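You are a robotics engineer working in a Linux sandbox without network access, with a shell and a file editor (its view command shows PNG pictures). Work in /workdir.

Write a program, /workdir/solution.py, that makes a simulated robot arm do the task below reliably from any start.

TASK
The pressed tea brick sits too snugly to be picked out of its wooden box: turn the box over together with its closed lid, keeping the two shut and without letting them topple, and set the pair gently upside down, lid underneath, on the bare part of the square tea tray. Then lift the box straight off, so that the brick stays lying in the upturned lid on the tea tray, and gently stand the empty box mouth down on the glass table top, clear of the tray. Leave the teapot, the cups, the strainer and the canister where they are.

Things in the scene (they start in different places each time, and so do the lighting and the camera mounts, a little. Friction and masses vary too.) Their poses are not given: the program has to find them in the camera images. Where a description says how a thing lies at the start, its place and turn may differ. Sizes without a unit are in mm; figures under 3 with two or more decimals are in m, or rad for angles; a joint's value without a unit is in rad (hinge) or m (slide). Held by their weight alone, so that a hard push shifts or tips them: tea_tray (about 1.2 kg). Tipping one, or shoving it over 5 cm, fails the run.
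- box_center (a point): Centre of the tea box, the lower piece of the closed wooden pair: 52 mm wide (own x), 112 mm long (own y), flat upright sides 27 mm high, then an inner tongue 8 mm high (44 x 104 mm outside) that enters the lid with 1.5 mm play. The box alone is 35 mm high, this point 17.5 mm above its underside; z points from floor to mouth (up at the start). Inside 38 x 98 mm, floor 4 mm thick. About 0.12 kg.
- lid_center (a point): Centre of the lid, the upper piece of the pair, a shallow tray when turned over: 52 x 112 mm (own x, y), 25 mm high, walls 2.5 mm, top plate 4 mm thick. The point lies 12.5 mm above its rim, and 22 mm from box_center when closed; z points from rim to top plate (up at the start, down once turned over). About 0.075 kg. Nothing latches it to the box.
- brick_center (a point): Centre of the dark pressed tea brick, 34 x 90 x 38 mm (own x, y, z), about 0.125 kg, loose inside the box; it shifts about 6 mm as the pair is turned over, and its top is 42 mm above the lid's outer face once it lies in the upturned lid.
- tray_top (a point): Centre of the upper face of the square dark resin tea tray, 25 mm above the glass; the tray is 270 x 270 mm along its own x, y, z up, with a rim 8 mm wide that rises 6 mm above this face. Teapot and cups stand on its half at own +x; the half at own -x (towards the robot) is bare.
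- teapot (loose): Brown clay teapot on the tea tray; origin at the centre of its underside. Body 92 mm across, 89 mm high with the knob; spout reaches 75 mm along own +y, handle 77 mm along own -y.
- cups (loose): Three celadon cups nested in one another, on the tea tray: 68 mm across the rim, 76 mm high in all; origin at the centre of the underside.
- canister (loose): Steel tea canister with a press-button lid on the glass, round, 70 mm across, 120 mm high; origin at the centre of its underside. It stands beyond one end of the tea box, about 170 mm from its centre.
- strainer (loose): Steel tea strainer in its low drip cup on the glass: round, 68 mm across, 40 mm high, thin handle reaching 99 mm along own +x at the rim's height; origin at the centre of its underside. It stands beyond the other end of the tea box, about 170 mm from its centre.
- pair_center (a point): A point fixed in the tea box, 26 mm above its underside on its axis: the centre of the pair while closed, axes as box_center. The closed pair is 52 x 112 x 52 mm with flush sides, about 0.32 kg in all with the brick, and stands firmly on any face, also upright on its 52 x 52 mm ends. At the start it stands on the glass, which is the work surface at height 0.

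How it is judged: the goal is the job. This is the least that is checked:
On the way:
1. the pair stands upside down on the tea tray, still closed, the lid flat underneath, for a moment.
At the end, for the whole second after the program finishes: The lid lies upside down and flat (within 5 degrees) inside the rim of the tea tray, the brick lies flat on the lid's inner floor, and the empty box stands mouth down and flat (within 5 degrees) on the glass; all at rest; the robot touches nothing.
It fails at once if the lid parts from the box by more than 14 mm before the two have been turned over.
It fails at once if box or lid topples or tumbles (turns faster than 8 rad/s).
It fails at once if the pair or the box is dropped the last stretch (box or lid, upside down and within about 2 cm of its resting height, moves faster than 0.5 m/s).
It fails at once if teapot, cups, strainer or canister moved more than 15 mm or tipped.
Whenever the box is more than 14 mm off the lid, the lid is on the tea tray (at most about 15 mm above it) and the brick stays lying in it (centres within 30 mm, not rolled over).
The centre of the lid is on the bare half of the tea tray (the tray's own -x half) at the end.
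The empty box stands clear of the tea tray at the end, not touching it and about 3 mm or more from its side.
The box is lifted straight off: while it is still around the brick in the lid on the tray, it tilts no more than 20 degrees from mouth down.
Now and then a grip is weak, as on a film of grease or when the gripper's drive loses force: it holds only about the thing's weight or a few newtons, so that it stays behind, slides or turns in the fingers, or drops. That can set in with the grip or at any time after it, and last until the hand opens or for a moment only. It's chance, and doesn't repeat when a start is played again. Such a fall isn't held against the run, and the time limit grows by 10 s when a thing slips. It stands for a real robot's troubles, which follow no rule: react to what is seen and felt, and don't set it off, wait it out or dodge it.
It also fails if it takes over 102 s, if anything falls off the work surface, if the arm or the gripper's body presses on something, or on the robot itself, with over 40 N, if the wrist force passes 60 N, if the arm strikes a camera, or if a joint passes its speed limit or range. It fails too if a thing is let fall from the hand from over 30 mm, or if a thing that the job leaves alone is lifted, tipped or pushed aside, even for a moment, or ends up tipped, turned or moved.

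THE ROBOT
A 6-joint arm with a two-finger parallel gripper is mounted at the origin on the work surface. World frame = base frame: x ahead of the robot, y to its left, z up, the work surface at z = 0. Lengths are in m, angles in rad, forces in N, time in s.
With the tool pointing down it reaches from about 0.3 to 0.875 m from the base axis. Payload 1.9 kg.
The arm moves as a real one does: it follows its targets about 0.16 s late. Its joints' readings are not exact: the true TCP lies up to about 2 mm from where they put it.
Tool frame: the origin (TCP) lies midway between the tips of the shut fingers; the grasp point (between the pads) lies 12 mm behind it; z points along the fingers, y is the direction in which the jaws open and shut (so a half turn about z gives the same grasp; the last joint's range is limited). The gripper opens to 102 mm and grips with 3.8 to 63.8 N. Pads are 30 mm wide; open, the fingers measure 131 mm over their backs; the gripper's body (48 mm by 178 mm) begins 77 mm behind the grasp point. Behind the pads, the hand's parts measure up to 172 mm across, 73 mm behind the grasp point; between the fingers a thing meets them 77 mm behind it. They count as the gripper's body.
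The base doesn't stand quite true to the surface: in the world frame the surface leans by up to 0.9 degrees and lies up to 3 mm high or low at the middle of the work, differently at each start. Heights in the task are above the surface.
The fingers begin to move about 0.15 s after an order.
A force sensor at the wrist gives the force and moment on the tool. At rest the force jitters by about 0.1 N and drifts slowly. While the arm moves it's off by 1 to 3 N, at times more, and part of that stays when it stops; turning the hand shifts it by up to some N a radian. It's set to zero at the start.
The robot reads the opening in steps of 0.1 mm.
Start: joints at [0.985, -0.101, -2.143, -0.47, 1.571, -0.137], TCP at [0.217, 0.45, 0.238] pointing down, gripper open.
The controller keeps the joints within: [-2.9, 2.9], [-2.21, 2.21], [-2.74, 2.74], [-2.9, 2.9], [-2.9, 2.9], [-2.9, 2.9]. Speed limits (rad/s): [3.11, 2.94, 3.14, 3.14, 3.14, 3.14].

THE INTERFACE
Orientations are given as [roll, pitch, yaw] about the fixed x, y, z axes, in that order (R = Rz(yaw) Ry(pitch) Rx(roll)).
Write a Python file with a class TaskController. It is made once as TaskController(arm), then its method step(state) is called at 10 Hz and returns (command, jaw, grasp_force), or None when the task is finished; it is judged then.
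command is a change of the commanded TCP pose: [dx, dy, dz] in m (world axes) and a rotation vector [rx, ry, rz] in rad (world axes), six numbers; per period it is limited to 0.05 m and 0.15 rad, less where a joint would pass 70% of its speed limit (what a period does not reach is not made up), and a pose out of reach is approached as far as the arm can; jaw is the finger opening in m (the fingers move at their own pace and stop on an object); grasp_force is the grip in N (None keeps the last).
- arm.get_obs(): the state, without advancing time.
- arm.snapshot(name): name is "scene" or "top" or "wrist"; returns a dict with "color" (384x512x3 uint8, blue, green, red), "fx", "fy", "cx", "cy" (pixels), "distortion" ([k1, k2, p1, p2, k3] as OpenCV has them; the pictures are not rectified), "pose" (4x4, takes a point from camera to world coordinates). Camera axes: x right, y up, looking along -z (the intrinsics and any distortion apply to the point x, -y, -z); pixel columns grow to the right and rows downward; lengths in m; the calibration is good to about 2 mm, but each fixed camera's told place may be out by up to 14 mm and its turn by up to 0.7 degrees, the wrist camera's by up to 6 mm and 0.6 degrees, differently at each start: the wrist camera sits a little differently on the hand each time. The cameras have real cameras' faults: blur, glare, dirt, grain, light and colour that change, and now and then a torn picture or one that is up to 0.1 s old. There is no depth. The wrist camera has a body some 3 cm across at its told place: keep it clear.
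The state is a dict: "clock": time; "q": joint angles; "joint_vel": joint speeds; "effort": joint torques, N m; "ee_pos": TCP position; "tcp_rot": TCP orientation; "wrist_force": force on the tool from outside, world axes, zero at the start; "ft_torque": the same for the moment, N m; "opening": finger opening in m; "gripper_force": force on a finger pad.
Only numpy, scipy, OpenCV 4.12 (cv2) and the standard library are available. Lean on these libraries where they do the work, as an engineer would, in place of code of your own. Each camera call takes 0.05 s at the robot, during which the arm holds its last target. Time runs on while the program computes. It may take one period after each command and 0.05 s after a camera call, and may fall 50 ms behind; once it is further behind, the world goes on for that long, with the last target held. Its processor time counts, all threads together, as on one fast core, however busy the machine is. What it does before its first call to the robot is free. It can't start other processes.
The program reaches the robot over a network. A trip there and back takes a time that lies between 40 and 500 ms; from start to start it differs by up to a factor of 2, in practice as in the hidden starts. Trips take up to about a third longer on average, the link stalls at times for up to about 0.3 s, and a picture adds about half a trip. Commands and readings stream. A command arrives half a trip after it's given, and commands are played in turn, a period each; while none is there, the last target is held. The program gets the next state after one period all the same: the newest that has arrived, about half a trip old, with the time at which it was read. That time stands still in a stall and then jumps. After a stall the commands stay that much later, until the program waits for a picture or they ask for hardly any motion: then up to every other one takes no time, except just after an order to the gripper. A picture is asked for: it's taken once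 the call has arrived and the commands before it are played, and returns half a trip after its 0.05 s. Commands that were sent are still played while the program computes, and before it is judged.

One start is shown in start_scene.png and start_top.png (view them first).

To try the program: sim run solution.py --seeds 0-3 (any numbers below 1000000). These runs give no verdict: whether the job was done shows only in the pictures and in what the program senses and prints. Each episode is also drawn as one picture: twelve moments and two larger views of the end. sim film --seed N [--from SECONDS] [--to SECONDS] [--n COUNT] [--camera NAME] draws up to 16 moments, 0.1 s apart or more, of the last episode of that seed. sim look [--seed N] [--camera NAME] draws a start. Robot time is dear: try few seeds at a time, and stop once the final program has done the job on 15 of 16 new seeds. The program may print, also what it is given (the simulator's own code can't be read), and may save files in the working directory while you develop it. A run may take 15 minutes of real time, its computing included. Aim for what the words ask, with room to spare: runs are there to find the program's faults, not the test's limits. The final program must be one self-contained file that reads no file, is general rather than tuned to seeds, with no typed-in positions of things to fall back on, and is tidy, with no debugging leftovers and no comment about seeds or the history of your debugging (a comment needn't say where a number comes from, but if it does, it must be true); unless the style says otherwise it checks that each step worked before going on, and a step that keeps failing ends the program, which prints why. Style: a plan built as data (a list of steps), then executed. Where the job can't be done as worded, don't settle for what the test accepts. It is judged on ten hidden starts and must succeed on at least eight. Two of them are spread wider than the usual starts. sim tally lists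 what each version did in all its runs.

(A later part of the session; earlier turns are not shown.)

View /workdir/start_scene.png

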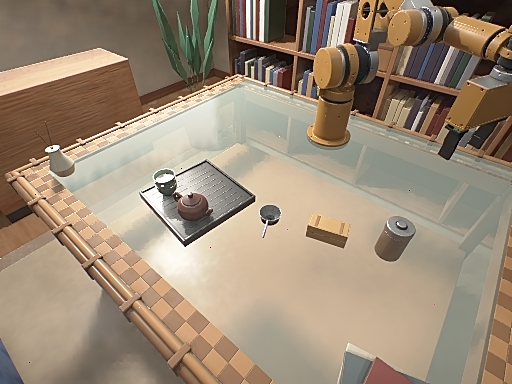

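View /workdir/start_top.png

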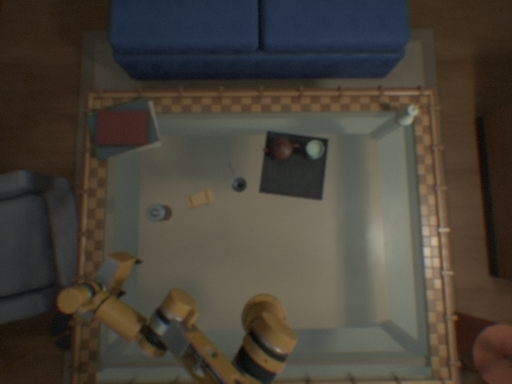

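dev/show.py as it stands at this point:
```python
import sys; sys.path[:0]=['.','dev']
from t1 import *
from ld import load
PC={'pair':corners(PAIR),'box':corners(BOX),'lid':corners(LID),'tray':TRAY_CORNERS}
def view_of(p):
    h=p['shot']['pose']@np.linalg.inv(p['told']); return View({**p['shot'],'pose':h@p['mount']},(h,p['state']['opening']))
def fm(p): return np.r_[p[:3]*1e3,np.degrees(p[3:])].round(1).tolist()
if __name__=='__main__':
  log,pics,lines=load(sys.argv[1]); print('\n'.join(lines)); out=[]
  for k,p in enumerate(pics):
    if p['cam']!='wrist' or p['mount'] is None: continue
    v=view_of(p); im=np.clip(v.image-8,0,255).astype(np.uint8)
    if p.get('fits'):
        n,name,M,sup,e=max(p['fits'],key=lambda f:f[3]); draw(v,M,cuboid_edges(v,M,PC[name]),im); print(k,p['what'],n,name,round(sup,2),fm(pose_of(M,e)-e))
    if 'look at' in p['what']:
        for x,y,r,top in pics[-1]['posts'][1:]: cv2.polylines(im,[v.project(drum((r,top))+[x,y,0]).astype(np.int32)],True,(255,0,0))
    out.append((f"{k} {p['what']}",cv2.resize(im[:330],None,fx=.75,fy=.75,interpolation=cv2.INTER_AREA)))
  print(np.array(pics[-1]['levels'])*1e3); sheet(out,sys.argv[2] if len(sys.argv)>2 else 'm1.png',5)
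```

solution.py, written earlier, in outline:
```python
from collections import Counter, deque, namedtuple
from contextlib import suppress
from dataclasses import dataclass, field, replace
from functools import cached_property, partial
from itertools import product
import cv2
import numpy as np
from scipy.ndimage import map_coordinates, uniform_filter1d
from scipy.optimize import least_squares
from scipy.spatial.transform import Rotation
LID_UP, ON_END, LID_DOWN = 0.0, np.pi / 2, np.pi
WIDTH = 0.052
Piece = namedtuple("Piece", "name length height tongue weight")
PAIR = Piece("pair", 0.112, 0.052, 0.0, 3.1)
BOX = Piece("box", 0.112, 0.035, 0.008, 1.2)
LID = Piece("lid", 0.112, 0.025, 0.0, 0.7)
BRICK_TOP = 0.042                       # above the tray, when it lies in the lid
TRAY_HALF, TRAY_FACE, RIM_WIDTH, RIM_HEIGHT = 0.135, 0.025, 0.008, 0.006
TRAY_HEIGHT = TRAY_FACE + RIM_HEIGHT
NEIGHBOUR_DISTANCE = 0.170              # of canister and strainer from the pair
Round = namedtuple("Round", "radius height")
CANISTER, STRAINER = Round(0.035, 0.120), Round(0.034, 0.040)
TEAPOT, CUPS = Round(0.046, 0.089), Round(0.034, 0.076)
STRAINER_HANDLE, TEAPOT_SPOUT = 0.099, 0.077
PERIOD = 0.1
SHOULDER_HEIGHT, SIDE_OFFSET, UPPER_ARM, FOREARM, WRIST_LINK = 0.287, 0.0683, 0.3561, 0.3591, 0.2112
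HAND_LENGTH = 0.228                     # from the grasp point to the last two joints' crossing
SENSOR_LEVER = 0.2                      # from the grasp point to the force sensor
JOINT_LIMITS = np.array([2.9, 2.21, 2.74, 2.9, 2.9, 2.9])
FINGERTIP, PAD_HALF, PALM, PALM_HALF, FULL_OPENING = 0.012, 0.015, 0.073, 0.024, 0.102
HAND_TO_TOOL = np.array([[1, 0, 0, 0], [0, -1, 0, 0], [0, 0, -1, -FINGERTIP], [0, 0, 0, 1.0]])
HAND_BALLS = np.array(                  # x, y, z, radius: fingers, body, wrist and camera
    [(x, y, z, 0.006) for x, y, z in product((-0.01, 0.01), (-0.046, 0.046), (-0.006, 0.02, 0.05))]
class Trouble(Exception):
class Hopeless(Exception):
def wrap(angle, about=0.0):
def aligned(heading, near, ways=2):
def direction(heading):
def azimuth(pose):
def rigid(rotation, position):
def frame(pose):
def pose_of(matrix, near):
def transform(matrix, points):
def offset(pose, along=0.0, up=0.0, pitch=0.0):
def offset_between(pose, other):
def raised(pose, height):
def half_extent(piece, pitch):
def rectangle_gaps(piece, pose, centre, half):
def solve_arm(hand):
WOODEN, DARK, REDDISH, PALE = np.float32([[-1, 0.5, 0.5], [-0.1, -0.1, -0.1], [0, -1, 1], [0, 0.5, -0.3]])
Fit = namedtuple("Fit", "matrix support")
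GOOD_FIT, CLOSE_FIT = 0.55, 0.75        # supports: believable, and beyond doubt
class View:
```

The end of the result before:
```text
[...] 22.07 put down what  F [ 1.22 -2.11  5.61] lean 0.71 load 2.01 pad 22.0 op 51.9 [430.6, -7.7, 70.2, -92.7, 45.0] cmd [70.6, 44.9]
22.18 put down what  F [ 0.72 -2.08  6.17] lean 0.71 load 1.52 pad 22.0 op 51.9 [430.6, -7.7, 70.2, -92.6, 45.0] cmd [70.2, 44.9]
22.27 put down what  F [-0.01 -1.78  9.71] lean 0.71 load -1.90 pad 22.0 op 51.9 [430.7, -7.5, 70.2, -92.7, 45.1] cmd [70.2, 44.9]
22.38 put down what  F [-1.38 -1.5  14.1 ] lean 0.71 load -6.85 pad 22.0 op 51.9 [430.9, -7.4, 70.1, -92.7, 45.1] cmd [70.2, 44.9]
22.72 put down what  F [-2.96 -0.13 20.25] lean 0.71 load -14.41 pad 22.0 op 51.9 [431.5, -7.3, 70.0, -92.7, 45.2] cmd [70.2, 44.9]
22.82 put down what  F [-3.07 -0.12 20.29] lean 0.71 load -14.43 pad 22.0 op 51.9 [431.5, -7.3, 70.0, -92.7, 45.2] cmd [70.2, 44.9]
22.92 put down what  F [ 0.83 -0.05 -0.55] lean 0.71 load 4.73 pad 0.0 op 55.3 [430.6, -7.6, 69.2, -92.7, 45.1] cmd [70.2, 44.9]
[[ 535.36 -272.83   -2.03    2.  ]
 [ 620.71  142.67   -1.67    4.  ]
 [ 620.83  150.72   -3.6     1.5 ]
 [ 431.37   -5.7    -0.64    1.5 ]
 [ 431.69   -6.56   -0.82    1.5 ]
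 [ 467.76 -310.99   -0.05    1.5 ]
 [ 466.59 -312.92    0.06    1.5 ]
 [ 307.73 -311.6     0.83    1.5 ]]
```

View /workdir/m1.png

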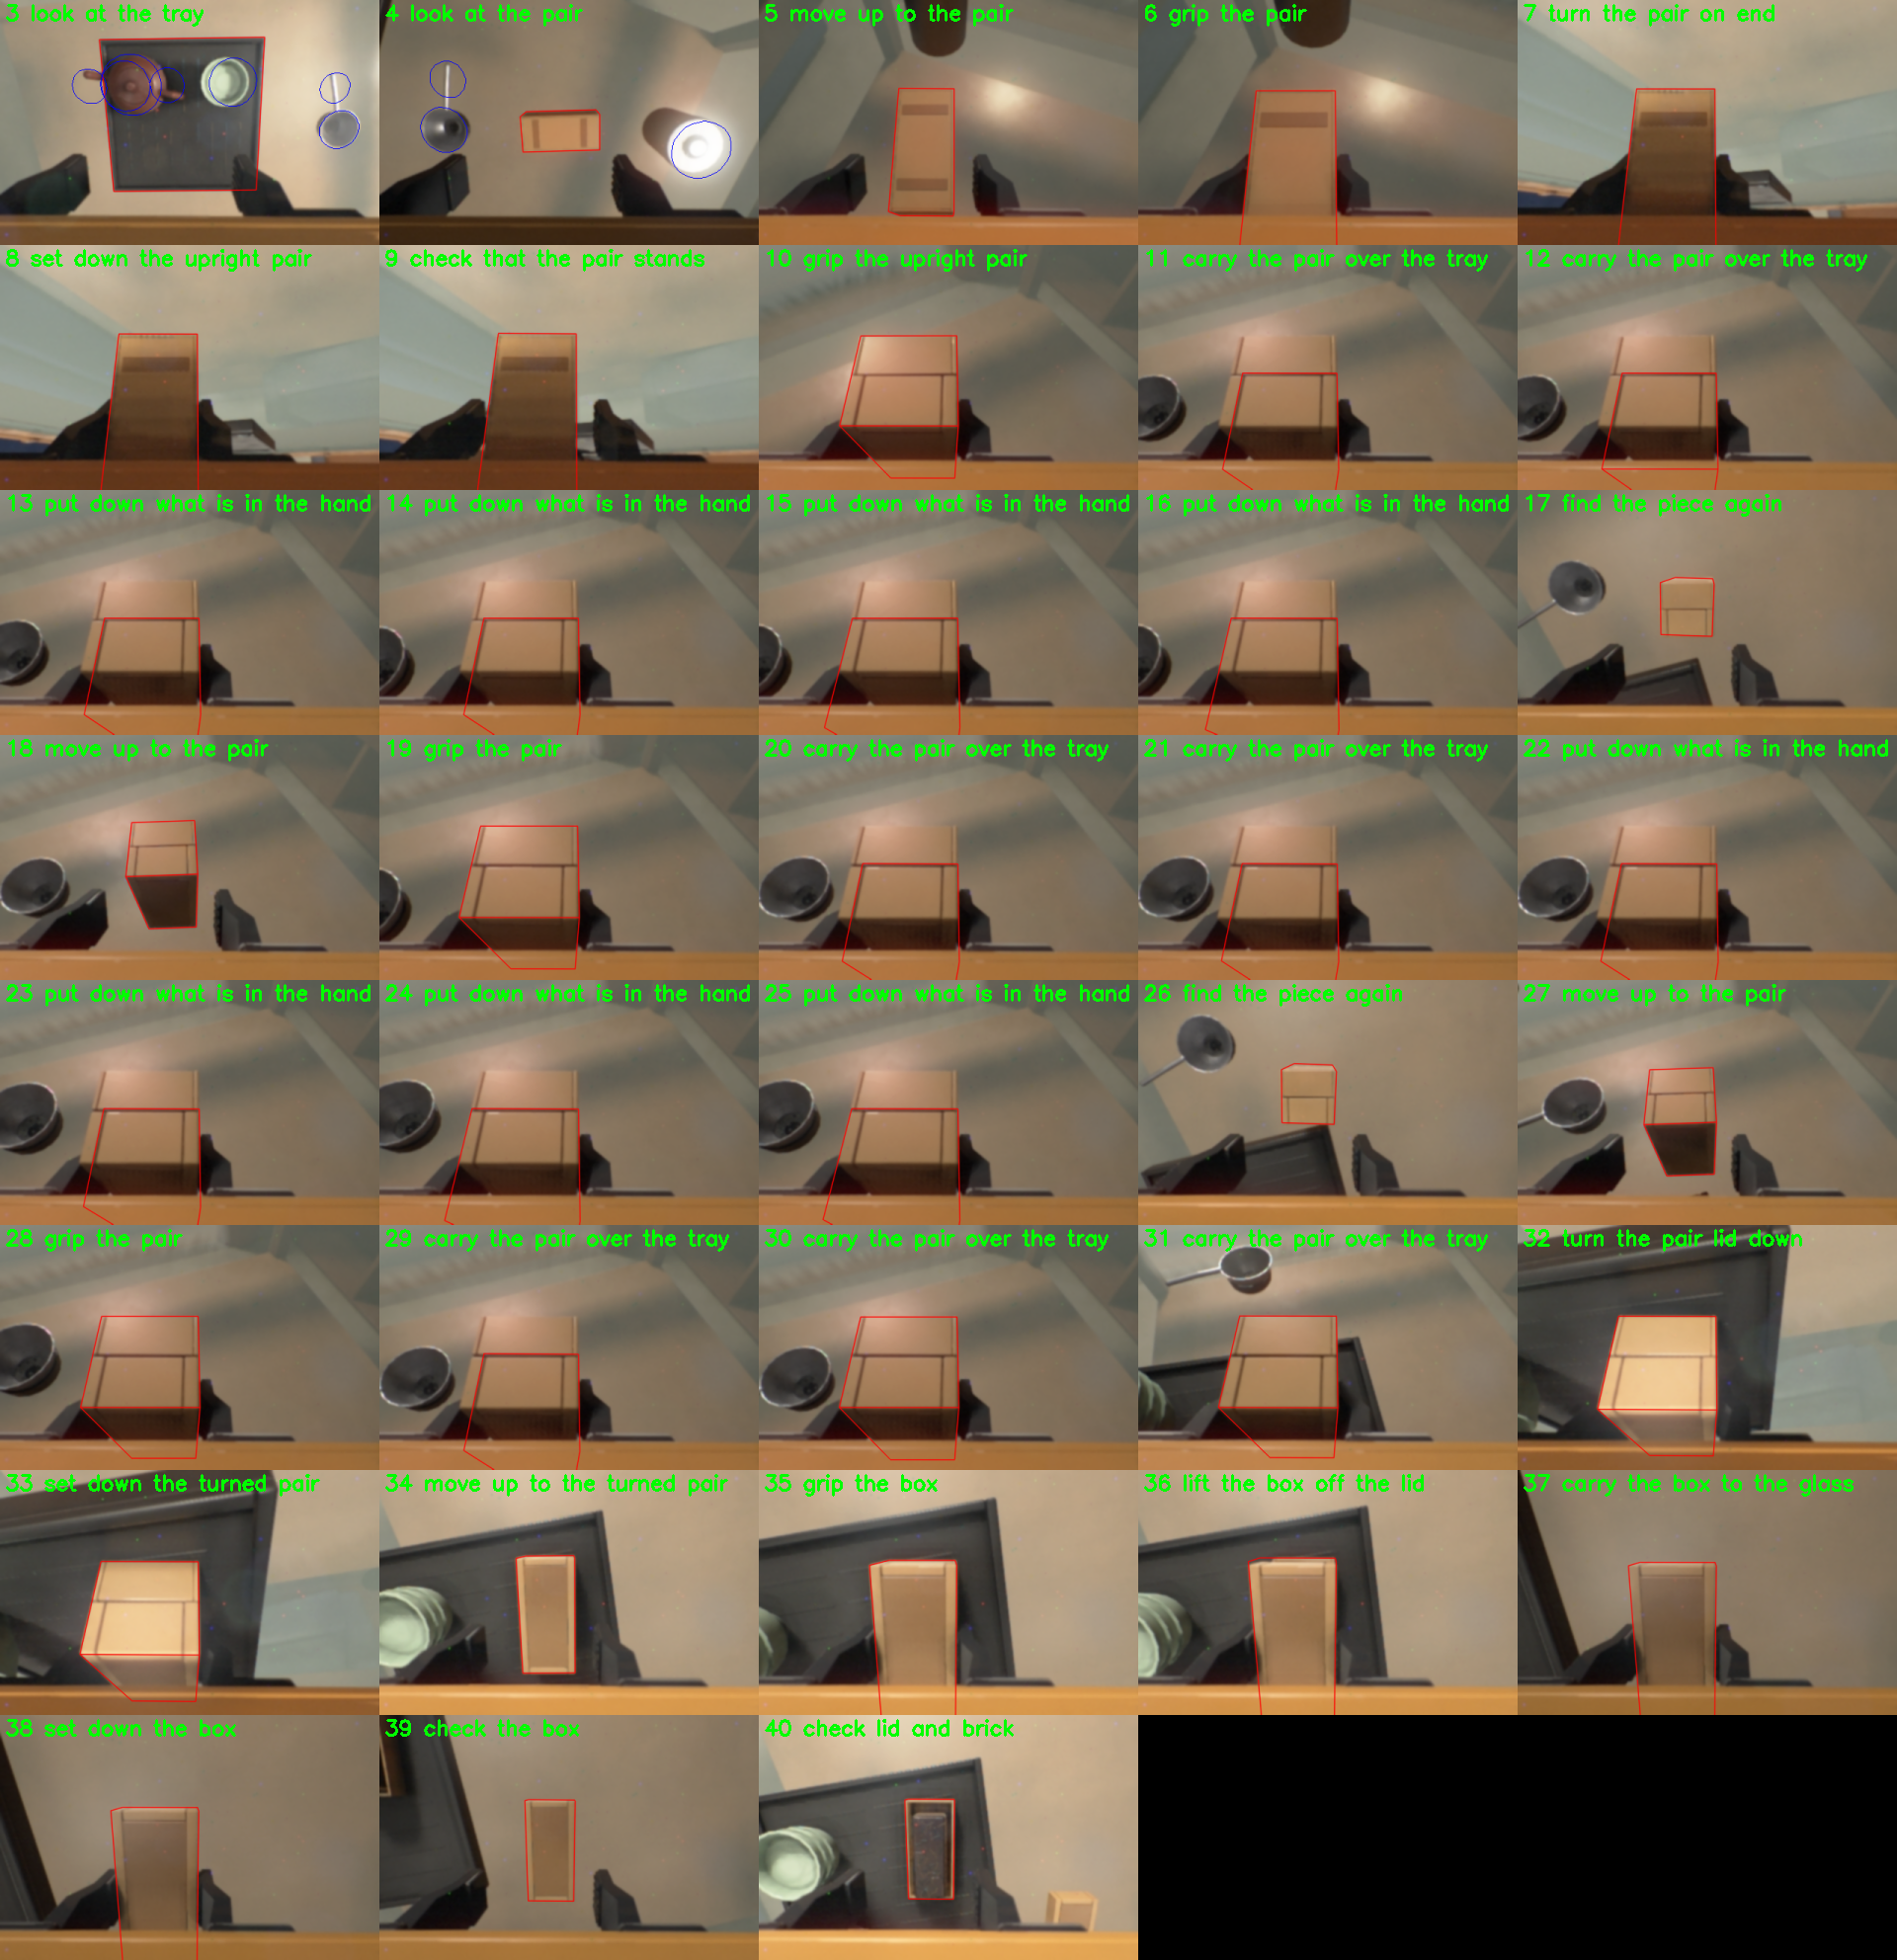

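```bash
cd /workdir && python3 dev/show.py c737bb m1.png | grep fit_ ; python3 - <<'E'
import sys; sys.path[:0]=['.','dev']
from show import *
log,pics,lines=load('c737bb'); out=[]
for k in (4,5,6):
    p=pics[k]; v=view_of(p); im=cv2.resize(np.clip(v.image-8,0,255).astype(np.uint8),None,fx=1.2,fy=1.2)
    out.append((str(k),im.copy()))
    n,name,M,sup,e=max(p['fits'],key=lambda f:f[3]); draw(v,M,cuboid_edges(v,M,PC[name]),im,k=1.2); draw(v,frame(e),cuboid_edges(v,frame(e),PC[name]),im,col=(255,0,0),k=1.2)
    out.append((str(k),im))
sheet(out,'m2.png',2)
E
```

View /workdir/m2.png

```text
3 look at the tray fit_tray tray 0.86 [8.8, 0.1, -2.0, 0.9, 0.2]
4 look at the pair fit_resting pair 1.0 [9.6, -1.4, -1.7, -2.8, -0.0]
5 move up to the pair fit_resting pair 0.8 [0.9, 15.1, -2.2, 0.0, -0.0]
6 grip the pair fit_held pair 0.99 [-1.6, -14.3, 0.1, -0.4, 1.9]
7 put down what is in the hand fit_held pair 1.0 [0.1, -3.2, -6.9, 0.2, 0.3]
8 put down what is in the hand fit_held pair 0.97 [0.2, -3.0, -7.0, 0.2, -0.1]
9 put down what is in the hand fit_held pair 0.97 [0.2, 0.2, 0.0, 0.1, -0.4]
10 find the piece again fit_resting pair 1.0 [2.1, -0.8, -5.3, -89.6, -0.6]
11 move up to the pair fit_resting pair 0.91 [-0.1, -1.0, 0.3, 0.4, -0.4]
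12 grip the pair fit_held pair 0.83 [-0.3, 0.7, 2.9, 0.2, -0.2]
13 bring the pair into the open fit_held pair 0.91 [0.5, -0.7, -0.7, 0.1, -1.0]
14 bring the pair into the open fit_held pair 0.86 [-0.6, -1.7, -1.5, -0.1, -1.9]
15 carry the pair over the tray fit_held pair 0.84 [-0.7, -2.1, -1.9, -0.0, -2.1]
16 carry the pair over the tray fit_held pair 0.8 [0.3, -0.3, -0.7, 0.0, -0.7]
17 turn the pair lid down fit_held pair 0.91 [-0.6, -1.4, 0.3, 0.1, -2.9]
18 set down the turned pair fit_held pair 0.94 [-0.3, -1.1, 2.6, -0.1, 0.9]
19 move up to the turned pair fit_resting pair 1.0 [0.5, -2.7, 0.4, 0.1, -0.1]
20 grip the box fit_held pair 0.93 [0.3, 0.1, 1.4, 0.1, -0.2]
21 lift the box off the lid fit_held box 0.93 [-0.5, -3.3, -0.3, 0.0, -1.3]
22 carry the box to the glass fit_held box 0.78 [-0.0, 0.7, 0.3, -0.1, -1.2]
23 set down the box fit_held box 0.78 [-0.0, 0.7, 0.4, -0.1, -1.1]
24 check the box fit_resting box 1.0 [-0.2, -1.0, -0.1, 0.1, -0.0]
25 check lid and brick fit_resting lid 1.0 [1.1, -1.2, 0.9, 0.0, -0.0]
```

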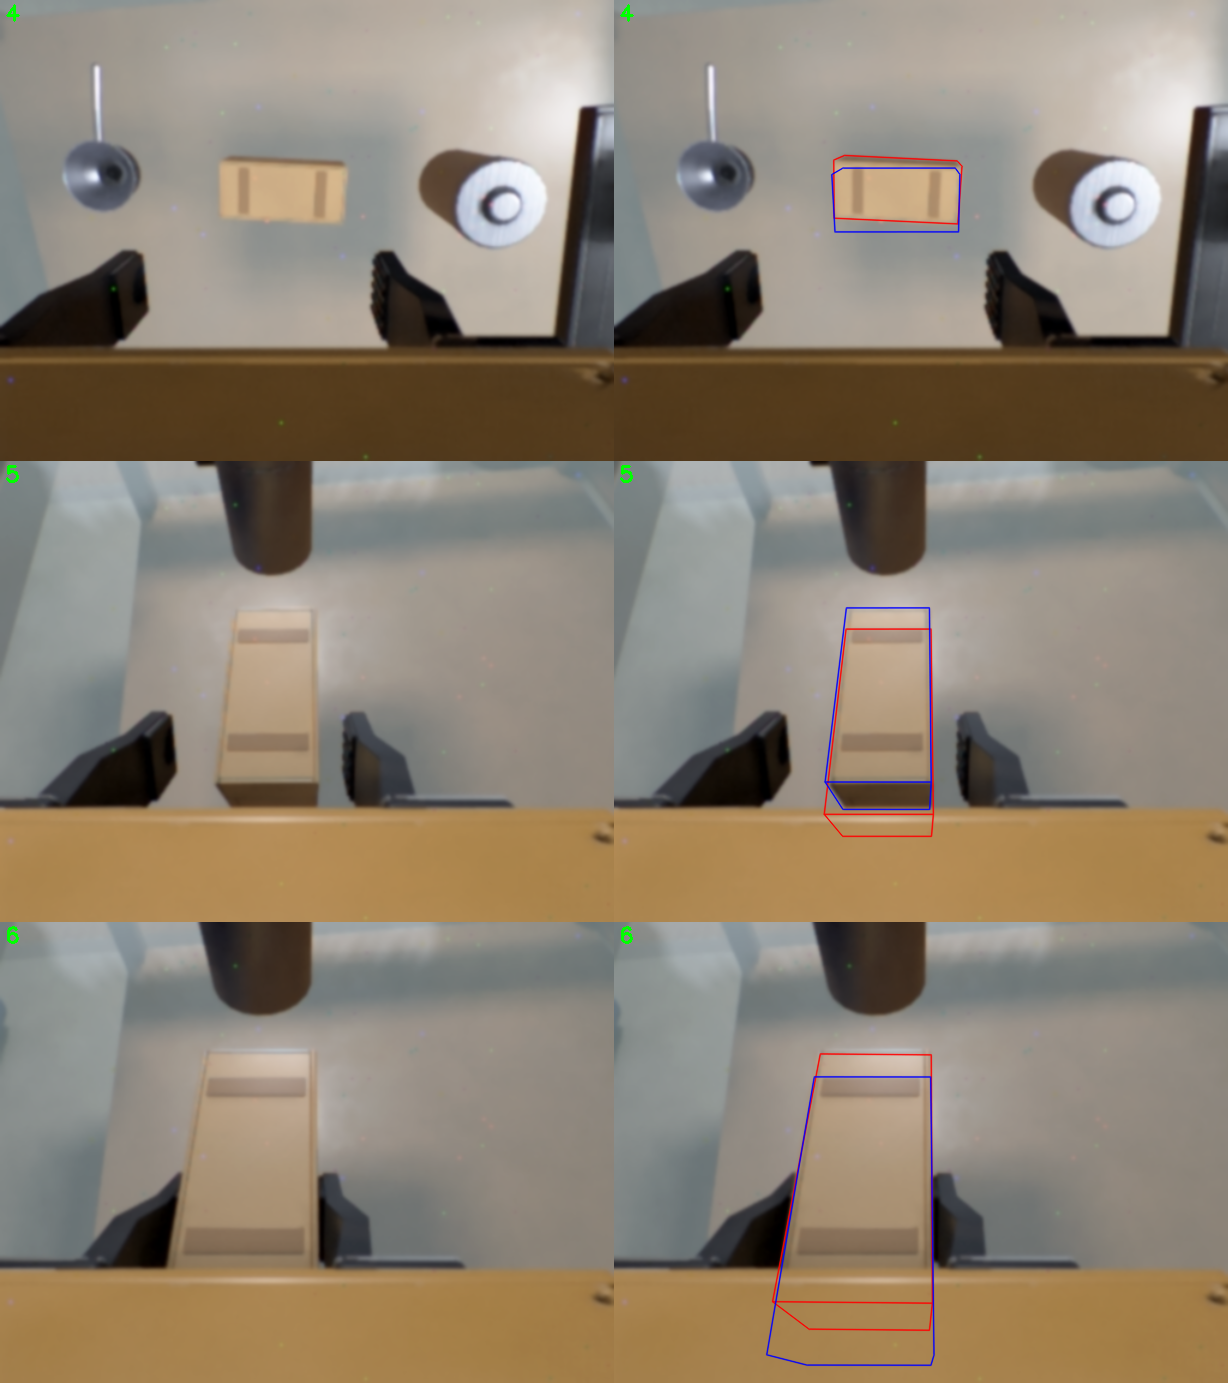

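```bash
cd /workdir && cat > dev/t11.py <<'E'
import sys; sys.path[:0]=['.','dev']
from show import *
import solution as S
PCS={'pair':PAIR,'box':BOX,'lid':LID}
def ev(view,M,piece):
    tot=hit=0
    for e in cuboid_edges(view,M,corners(piece)):
        a,b=view.project(transform(M,np.array(e[:2]))); L=np.linalg.norm(b-a); c=int(min(L/5,30))
        if c<1: continue
        pts,nor,out=edge_samples(view,M,[e],True)
        if not len(pts): continue
        d,ok=find_edges(view,view.project(transform(M,pts)),nor,out,WOODEN,3)
        tot+=len(pts)*L/c; hit+=(ok&(np.abs(d)<1.5)).sum()*L/c
    return int(hit),int(tot)
TAGS=['old1','67d50b','7027d8','4a119d','7f3abe','0701e9','d3897b','980aaf','e64256','998a20','5d02f2','8297ec','5f82c4','c737bb']
if __name__=='__main__':
 for tag in TAGS:
  log,pics,lines=load(tag); ref=None
  for k,p in enumerate(pics):
    if not p.get('fits'): continue
    n,name,M,sup,e=max(p['fits'],key=lambda f:f[3]); w=p['what']
    if n!='fit_held': continue
    v=view_of(p); pc=PCS[name]; rest=partial(World(tray=p['tray'],lid=p['lid'],levels=p['levels']).resting,pc)
    fits=[]; old=S.fit_cuboid
    def rec(*a,**k):
        r=old(*a,**k); fits.append(r); return r
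    S.fit_cuboid=rec; S.CLOSE_FIT=2
    f=S.fit_held(v,pc,e,rest,0.01 if w.startswith('grip') else PITCH_SPREAD[pc]); S.fit_cuboid=old
    u=fits[0]
    def far(f):
        d=pose_of(f.matrix,e)-e; return np.linalg.norm(d[:3])>0.006 or abs(d[4])>TILT_LIMIT[pc]
    def poss(r):
        pads=np.abs(np.linalg.solve(r.matrix,v.hand[0][:,3])[:3])
        return (pads<np.array([pc.length,WIDTH,pc.height])/2+FINGERTIP).all() and r.matrix[2,3]>rest(pose_of(r.matrix,e))[2]-0.007
    alt=[g for g in fits[1:] if far(g) and poss(g)]
    s=f"{tag} {k:2d} {w[:22]:22s} {name:4s} U {u.support:.2f} {ev(v,u.matrix,pc)} {'FAR '+str(fm(pose_of(u.matrix,e)-e)) if far(u) else ''}"
    if alt:
        a=max(alt,key=lambda g:g.support); b=max(alt,key=lambda g:ev(v,g.matrix,pc)[0])
        if a.support>u.support-0.05 or ev(v,b.matrix,pc)[0]>ev(v,u.matrix,pc)[0]*.95 or u.support<.75 or far(u):
            print(s,f"| A {a.support:.2f} {ev(v,a.matrix,pc)} {fm(pose_of(a.matrix,e)-e)}", '' if a is b else f"| B {b.support:.2f} {ev(v,b.matrix,pc)} {fm(pose_of(b.matrix,e)-e)}")
    elif u.support<.75 or far(u): print(s)
E
python3 dev/t11.py
```

```text
old1 18 lift the box           box  U 0.82 (342, 426)  | A 0.77 (354, 533) [-0.6, 0.7, -8.5, -0.4, -7.5] | B 0.72 (385, 538) [-0.6, 1.7, -11.8, -0.3, -17.6]
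old1 19 carry the box to the g box  U 0.92 (367, 402)  | A 0.83 (338, 425) [-0.5, -2.2, 10.7, -0.2, 19.3] | B 0.72 (387, 533) [-0.7, -0.1, 11.0, -0.3, -9.6]
old1 20 put down what is in th box  U 0.89 (379, 413)  | A 0.81 (330, 427) [-0.5, -1.4, 9.8, -0.2, 14.4] | B 0.72 (373, 534) [-0.6, 0.8, 10.1, -0.3, -15.9]
old1 21 put down what is in th box  U 0.89 (353, 404)  | A 0.85 (336, 417) [-0.6, -3.9, 7.1, -0.3, 11.0] | B 0.77 (401, 531) [-0.7, -2.4, 9.5, -0.2, -10.7]
67d50b 18 lift the box           box  U 0.82 (342, 426)  | A 0.77 (354, 533) [-0.6, 0.7, -8.5, -0.4, -7.5] | B 0.72 (385, 538) [-0.6, 1.7, -11.8, -0.3, -17.6]
67d50b 19 carry the box to the g box  U 0.92 (367, 402)  | A 0.83 (338, 425) [-0.5, -2.2, 10.7, -0.2, 19.3] | B 0.72 (387, 533) [-0.7, -0.1, 11.0, -0.3, -9.6]
67d50b 20 put down what is in th box  U 0.89 (379, 413)  | A 0.81 (330, 427) [-0.5, -1.4, 9.8, -0.2, 14.4] | B 0.72 (373, 534) [-0.6, 0.8, 10.1, -0.3, -15.9]
67d50b 21 put down what is in th box  U 0.89 (353, 404)  | A 0.85 (336, 417) [-0.6, -3.9, 7.1, -0.3, 11.0] | B 0.77 (401, 531) [-0.7, -2.4, 9.5, -0.2, -10.7]
7027d8 21 lift the box off the l box  U 0.91 (382, 415)  | A 0.79 (331, 423) [-1.0, -3.1, -12.9, -0.3, 9.8] | B 0.75 (416, 548) [-1.4, -5.9, -5.7, 0.0, -19.0]
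4a119d  7 put down what is in th pair U 0.63 (262, 456)  | A 0.88 (341, 401) [1.1, -6.4, -20.8, -0.1, -27.5] | B 0.86 (354, 421) [0.2, -3.4, -25.7, -0.4, -30.7]
4a119d  8 put down what is in th pair U 0.63 (263, 459)  | A 0.87 (354, 422) [0.2, -3.3, -25.6, -0.4, -30.9] 
4a119d 12 grip the pair          pair U 0.82 (373, 471)  | A 0.82 (368, 464) [-0.9, 5.8, -2.4, 0.1, 0.1] 
4a119d 16 grip the upright pair  pair U 0.91 (508, 559) FAR [-0.5, -1.8, -7.1, -0.4, -0.2] | A 0.89 (498, 559) [-0.8, -1.1, -7.4, -0.4, -0.9] 
4a119d 23 lift the box off the l box  U 0.94 (374, 398)  | A 0.70 (383, 547) [-0.1, 5.3, -13.1, 0.0, -20.6] 
4a119d 24 carry the box to the g box  U 0.89 (356, 414)  | A 0.73 (381, 533) [-0.5, 1.6, -1.6, -0.4, -12.8] 
4a119d 25 set down the box       box  U 0.89 (362, 413)  | A 0.67 (371, 559) [-0.8, 2.8, 13.6, -0.3, -11.1] 
7f3abe  6 grip the pair          pair U 0.78 (337, 425) FAR [-0.3, -5.8, -2.9, 0.2, 0.0] | A 0.87 (357, 422) [-0.2, -6.4, -3.5, 0.3, -0.0] 
7f3abe 10 grip the upright pair  pair U 0.73 (406, 561)  | A 0.76 (428, 562) [-1.5, -6.3, -1.3, 0.6, -1.1] | B 0.75 (432, 567) [-1.6, -7.0, -1.6, 0.6, -1.6]
7f3abe 11 put down what is in th pair U 0.72 (426, 569)  | A 0.69 (238, 346) [3.0, 4.3, -0.8, 0.2, -19.2] | B 0.58 (315, 537) [3.1, 4.9, 2.5, 0.2, 27.3]
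7f3abe 14 grip the pair          pair U 0.65 (363, 551) 
7f3abe 21 lift the box off the l box  U 0.88 (344, 380)  | A 0.72 (360, 503) [0.1, -4.3, -14.3, 0.1, -20.2] 
7f3abe 25 lift the box           box  U 0.77 (297, 383)  | A 0.70 (355, 504) [-0.9, -3.6, -14.2, 0.3, -23.3] 
7f3abe 26 carry the box to the g box  U 0.71 (253, 368)  | A 0.78 (257, 360) [0.3, 6.9, 3.0, 0.4, 8.0] | B 0.72 (321, 461) [0.3, 7.9, -2.6, 0.2, -3.0]
7f3abe 27 set down the box       box  U 0.71 (253, 368)  | A 0.75 (260, 354) [0.3, 6.9, 1.9, 0.1, 5.1] | B 0.73 (328, 461) [0.3, 7.9, -2.3, 0.2, -2.6]
0701e9 20 carry the pair over th pair U 0.23 (117, 579)  | A 0.87 (306, 424) [0.1, 11.9, -39.2, -0.6, -3.9] | B 0.72 (313, 408) [-1.0, -7.1, -30.5, 0.0, 31.2]
0701e9 21 carry the pair over th pair U 0.15 (93, 570)  | A 0.82 (293, 361) [0.2, 12.8, -39.0, -0.5, -5.4] | B 0.73 (298, 409) [-1.1, -7.3, -30.2, 0.1, 31.2]
0701e9 26 carry the pair over th pair U 0.88 (500, 567)  | A 0.95 (287, 318) [-0.7, -9.1, -15.5, -0.5, -5.9] 
0701e9 27 carry the pair over th pair U 0.85 (478, 571)  | A 0.81 (332, 524) [2.5, 20.7, -6.4, -0.2, -17.1] | B 0.71 (366, 528) [-0.6, -6.1, 1.4, -0.0, 25.9]
0701e9 28 turn the pair lid down pair U 0.76 (436, 569)  | A 0.81 (405, 502) [-1.5, -13.8, -5.0, -0.3, -0.6] 
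0701e9 32 lift the box off the l box  U 0.77 (316, 391)  | A 0.69 (358, 514) [0.1, 3.9, -9.1, 0.0, -16.8] 
0701e9 33 carry the box to the g box  U 0.87 (329, 386)  | A 0.79 (322, 399) [-0.2, 1.2, 8.0, -0.2, 10.4] | B 0.73 (359, 517) [-0.4, 2.6, 9.8, -0.1, -11.6]
0701e9 34 set down the box       box  U 0.88 (335, 385)  | A 0.76 (276, 383) [-0.3, 2.4, 9.8, -0.1, -4.7] | B 0.70 (361, 519) [-0.4, 2.7, 10.4, -0.0, -11.6]
d3897b 18 lift the box off the l box  U 0.86 (377, 425)  | A 0.73 (409, 566) [-0.5, -5.0, -11.2, 0.1, -20.6] | B 0.71 (415, 566) [-0.4, -5.0, -11.0, 0.1, -20.4]
d3897b 19 carry the box to the g box  U 0.75 (309, 414)  | A 0.71 (299, 442) [1.6, 1.2, 6.9, -0.1, 19.8] 
d3897b 20 carry the box to the g box  U 0.75 (303, 415)  | A 0.69 (290, 434) [1.5, 1.4, 3.8, 0.0, 19.1] 
d3897b 21 put down what is in th box  U 0.73 (375, 519)  | A 0.86 (369, 421) [0.6, -1.8, 21.8, 0.2, 17.2] 
d3897b 22 put down what is in th box  U 0.62 (320, 514)  | A 0.89 (380, 421) [-0.4, -6.4, 20.6, 0.1, 11.7] | B 0.73 (397, 532) [-0.4, -5.8, 17.9, 0.1, 2.3]
d3897b 23 put down what is in th box  U 0.64 (312, 514)  | A 0.86 (359, 415) [-0.4, -6.4, 21.0, 0.2, 12.7] | B 0.70 (378, 532) [-0.3, -5.7, 18.1, 0.0, 2.4]
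d3897b 24 put down what is in th box  U 0.65 (324, 514)  | A 0.86 (353, 407) [-0.6, -6.3, 21.1, 0.0, 11.4] | B 0.71 (370, 530) [-0.3, -5.6, 17.5, 0.1, 2.4]
d3897b 25 put down what is in th box  U 0.73 (376, 520)  | A 0.88 (367, 423) [-0.6, -6.7, 21.3, 0.3, 12.2] | B 0.79 (426, 541) [-1.1, -6.8, 20.6, -0.5, 2.2]
980aaf 13 put down what is in th pair U 0.54 (310, 571) FAR [0.3, 3.3, -6.7, -0.1, 1.5] | A 0.72 (423, 588) [0.8, -0.9, -19.6, -0.1, 18.2] 
980aaf 14 put down what is in th pair U 0.53 (301, 577) FAR [0.3, 3.0, -8.5, -0.1, -0.5] | A 0.73 (421, 587) [0.8, -1.0, -19.6, -0.1, 18.0] | B 0.71 (428, 605) [1.5, -6.3, -20.2, 0.0, 29.4]
980aaf 19 lift the box off the l box  U 0.86 (354, 407)  | A 0.71 (295, 423) [0.6, -1.6, -16.0, -0.1, 13.9] | B 0.69 (382, 547) [1.1, -5.1, -13.8, 0.1, -20.8]
980aaf 20 carry the box to the g box  U 0.86 (331, 409)  | A 0.75 (340, 429) [1.0, 1.0, 11.7, 0.1, 19.5] 
980aaf 21 set down the box       box  U 0.86 (337, 408)  | A 0.76 (302, 422) [-0.4, 4.0, 16.0, -0.1, 19.3] | B 0.67 (364, 541) [0.9, -1.6, 13.1, -0.3, -13.2]
e64256 17 lift the box off the l box  U 0.94 (368, 391)  | A 0.91 (389, 424) [-0.1, 6.0, -0.1, 0.0, -1.2] | B 0.74 (390, 536) [-0.2, 6.6, -13.9, -0.1, -19.3]
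998a20 22 lift the box off the l box  U 0.89 (361, 406)  | A 0.67 (358, 539) [0.8, -5.7, -15.9, 0.1, -23.6] | B 0.66 (363, 545) [0.9, -5.8, -14.2, 0.1, -23.5]
5d02f2  6 grip the pair          pair U 0.81 (325, 433)  | A 0.82 (324, 430) [-1.2, -4.6, -4.7, 0.2, 0.1] 
5d02f2  7 put down what is in th pair U 0.79 (329, 431)  | A 1.00 (381, 419) [3.6, 8.1, -12.6, 0.3, -23.5] | B 0.97 (420, 420) [3.6, 8.1, -11.5, 0.3, -17.9]
5d02f2  8 put down what is in th pair U 0.84 (315, 425) FAR [2.5, 5.6, -4.4, 0.0, -8.8] | A 0.88 (351, 419) [4.8, 11.2, -8.9, 0.2, -15.6] 
5d02f2  9 put down what is in th pair U 0.85 (317, 427) FAR [2.3, 5.0, -4.0, 0.0, -8.2] | A 0.79 (323, 423) [3.7, 8.1, -6.4, 0.3, -11.3] 
5d02f2 10 put down what is in th pair U 0.75 (334, 427) FAR [2.0, 4.8, -3.5, -0.1, -10.2] | A 0.75 (315, 417) [3.3, 6.7, -4.9, 0.2, -10.5] | B 0.72 (327, 434) [-2.9, -1.3, 0.9, -0.0, -10.3]
5d02f2 11 put down what is in th pair U 0.75 (333, 427) FAR [2.0, 4.9, -3.6, -0.1, -10.3] | A 0.76 (319, 417) [3.1, 6.5, -4.8, 0.2, -10.8] | B 0.75 (328, 420) [2.4, 5.5, -4.1, 0.0, -10.8]
8297ec 17 put down what is in th box  U 0.73 (282, 391) FAR [0.7, 2.0, -15.0, 0.0, 0.6] | A 0.61 (257, 430) [0.8, -6.6, 12.7, -0.0, 0.6] 
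8297ec 18 put down what is in th box  U 0.75 (289, 390) FAR [0.8, 2.0, -15.1, 0.0, 0.6] | A 0.62 (261, 424) [0.8, -6.3, 10.6, 0.1, -1.0] 
8297ec 20 put down what is in th box  U 1.00 (432, 432) FAR [0.7, 2.7, 6.0, 0.0, 0.0] | A 1.00 (432, 432) [0.7, 2.8, 6.1, 0.0, 0.1] | B 1.00 (435, 435) [0.7, 3.0, 6.1, -0.1, -1.1]
8297ec 21 put down what is in th box  U 1.00 (432, 432) FAR [0.7, 2.7, 6.1, 0.0, 0.2] | A 1.00 (432, 432) [0.7, 2.8, 6.2, 0.0, 0.2] | B 0.99 (442, 442) [0.6, 2.5, 6.9, 0.2, 3.1]
8297ec 25 lift the box           box  U 0.91 (376, 407)  | A 0.75 (306, 416) [0.4, 1.8, -7.4, -0.4, 20.0] | B 0.69 (375, 549) [-0.5, -5.5, -13.7, 0.2, -23.1]
8297ec 26 carry the box to the g box  U 0.98 (391, 398)  | A 0.82 (396, 491) [1.3, 6.5, -0.3, -0.2, -0.9] 
5f82c4 11 carry the pair over th pair U 0.73 (417, 571)  | A 0.94 (307, 328) [6.0, 14.6, -12.6, 0.0, 0.5] 
5f82c4 12 carry the pair over th pair U 0.73 (417, 571)  | A 0.91 (306, 332) [6.1, 14.8, -12.6, 0.1, 0.9] 
5f82c4 13 put down what is in th pair U 0.89 (294, 330)  | A 0.88 (312, 353) [3.7, 7.6, 12.8, 0.0, 0.8] 
5f82c4 14 put down what is in th pair U 0.91 (299, 330)  | A 0.91 (327, 352) [3.2, 7.1, 12.9, -0.1, -0.3] 
5f82c4 15 put down what is in th pair U 0.89 (294, 329)  | A 0.90 (319, 350) [4.1, 9.3, 13.4, 0.1, 2.8] 
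5f82c4 16 put down what is in th pair U 0.89 (294, 329)  | A 0.90 (311, 356) [3.4, 7.0, 12.7, -0.0, -0.2] | B 0.89 (315, 351) [4.0, 9.2, 13.5, 0.1, 2.5]
5f82c4 19 grip the pair          pair U 0.68 (396, 569)  | A 0.68 (388, 565) [-1.0, -6.0, -4.1, 0.1, -3.4] 
5f82c4 20 carry the pair over th pair U 0.72 (411, 568)  | A 0.91 (302, 333) [5.7, 14.9, -12.4, -0.2, 0.1] 
5f82c4 21 carry the pair over th pair U 0.71 (405, 567)  | A 0.92 (307, 332) [5.8, 15.2, -12.3, -0.1, 0.5] 
5f82c4 22 put down what is in th pair U 0.92 (308, 333)  | A 0.94 (155, 165) [1.2, 3.4, -18.7, -0.2, -21.6] | B 0.93 (323, 348) [3.6, 7.6, 12.7, -0.2, 0.5]
5f82c4 23 put down what is in th pair U 0.94 (310, 335)  | A 0.94 (330, 351) [3.0, 6.8, 12.6, -0.3, -0.8] | B 0.73 (344, 480) [6.3, 16.7, 11.1, -0.4, 28.1]
5f82c4 24 put down what is in th pair U 0.92 (308, 333)  | A 0.96 (327, 348) [3.7, 7.9, 12.8, -0.2, 0.9] | B 0.94 (334, 354) [3.9, 9.4, 13.3, -0.1, 2.6]
5f82c4 25 put down what is in th pair U 0.89 (300, 335)  | A 0.94 (326, 356) [3.9, 9.3, 13.3, -0.1, 2.5] | B 0.94 (330, 350) [3.2, 6.8, 12.5, -0.2, -0.6]
5f82c4 29 carry the pair over th pair U 0.75 (423, 564)  | A 0.91 (300, 331) [5.5, 14.5, -13.0, -0.2, -0.1] | B 0.55 (319, 601) [4.5, 8.0, 8.1, 0.3, 2.8]
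5f82c4 30 carry the pair over th pair U 0.76 (428, 564)  | A 0.94 (311, 331) [5.5, 14.3, -13.0, -0.2, -0.4] | B 0.58 (350, 601) [4.6, 8.0, 8.2, 0.2, 2.8]
5f82c4 36 lift the box off the l box  U 0.89 (357, 395)  | A 0.81 (317, 396) [0.1, -1.1, -15.8, -0.3, 8.4] | B 0.79 (387, 514) [-0.2, -3.1, -7.4, -0.1, -17.1]
5f82c4 38 set down the box       box  U 0.88 (327, 377)  | A 0.74 (264, 381) [0.9, 2.7, 6.0, -0.2, 8.4] | B 0.60 (316, 504) [1.2, 1.4, 13.6, -0.3, -9.2]
c737bb  6 grip the pair          pair U 0.57 (267, 418)  | A 0.99 (433, 440) [-1.6, -14.3, 0.1, -0.4, 1.9] 
c737bb  7 put down what is in th pair U 1.00 (448, 448) FAR [0.1, -3.2, -6.9, 0.2, 0.3] | A 1.00 (449, 449) [0.0, -3.4, -6.7, 0.3, 0.4] 
c737bb  8 put down what is in th pair U 0.97 (435, 449) FAR [0.2, -3.0, -7.0, 0.2, -0.1] | A 0.99 (435, 449) [0.0, -3.3, -6.7, 0.3, 0.1] | B 0.99 (442, 449) [0.3, -2.9, -7.2, 0.1, -0.2]
c737bb 15 carry the pair over th pair U 0.84 (469, 552)  | A 0.92 (287, 318) [5.6, 7.6, -16.1, 0.2, -7.3] | B 0.85 (463, 550) [-2.3, -4.8, -4.0, 0.0, -4.1]
c737bb 18 set down the turned pa pair U 0.94 (524, 561)  | A 0.89 (279, 314) [2.1, 13.2, 15.2, -0.3, -3.6] | B 0.65 (358, 547) [-0.9, -3.8, 10.0, 0.1, 12.7]
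c737bb 21 lift the box off the l box  U 0.75 (290, 371)  | A 0.73 (357, 495) [-0.6, -4.3, -14.2, 0.1, -21.6] 
c737bb 22 carry the box to the g box  U 0.78 (277, 358)  | A 0.77 (306, 370) [2.0, 5.9, 8.9, 0.2, 19.9] | B 0.67 (327, 487) [0.6, -0.2, 6.5, -0.2, -11.3]
c737bb 23 set down the box       box  U 0.78 (277, 359)  | A 0.76 (289, 358) [1.8, 4.8, 7.2, 0.1, 10.8] | B 0.70 (333, 487) [0.6, -0.2, 6.5, -0.2, -11.4]
```

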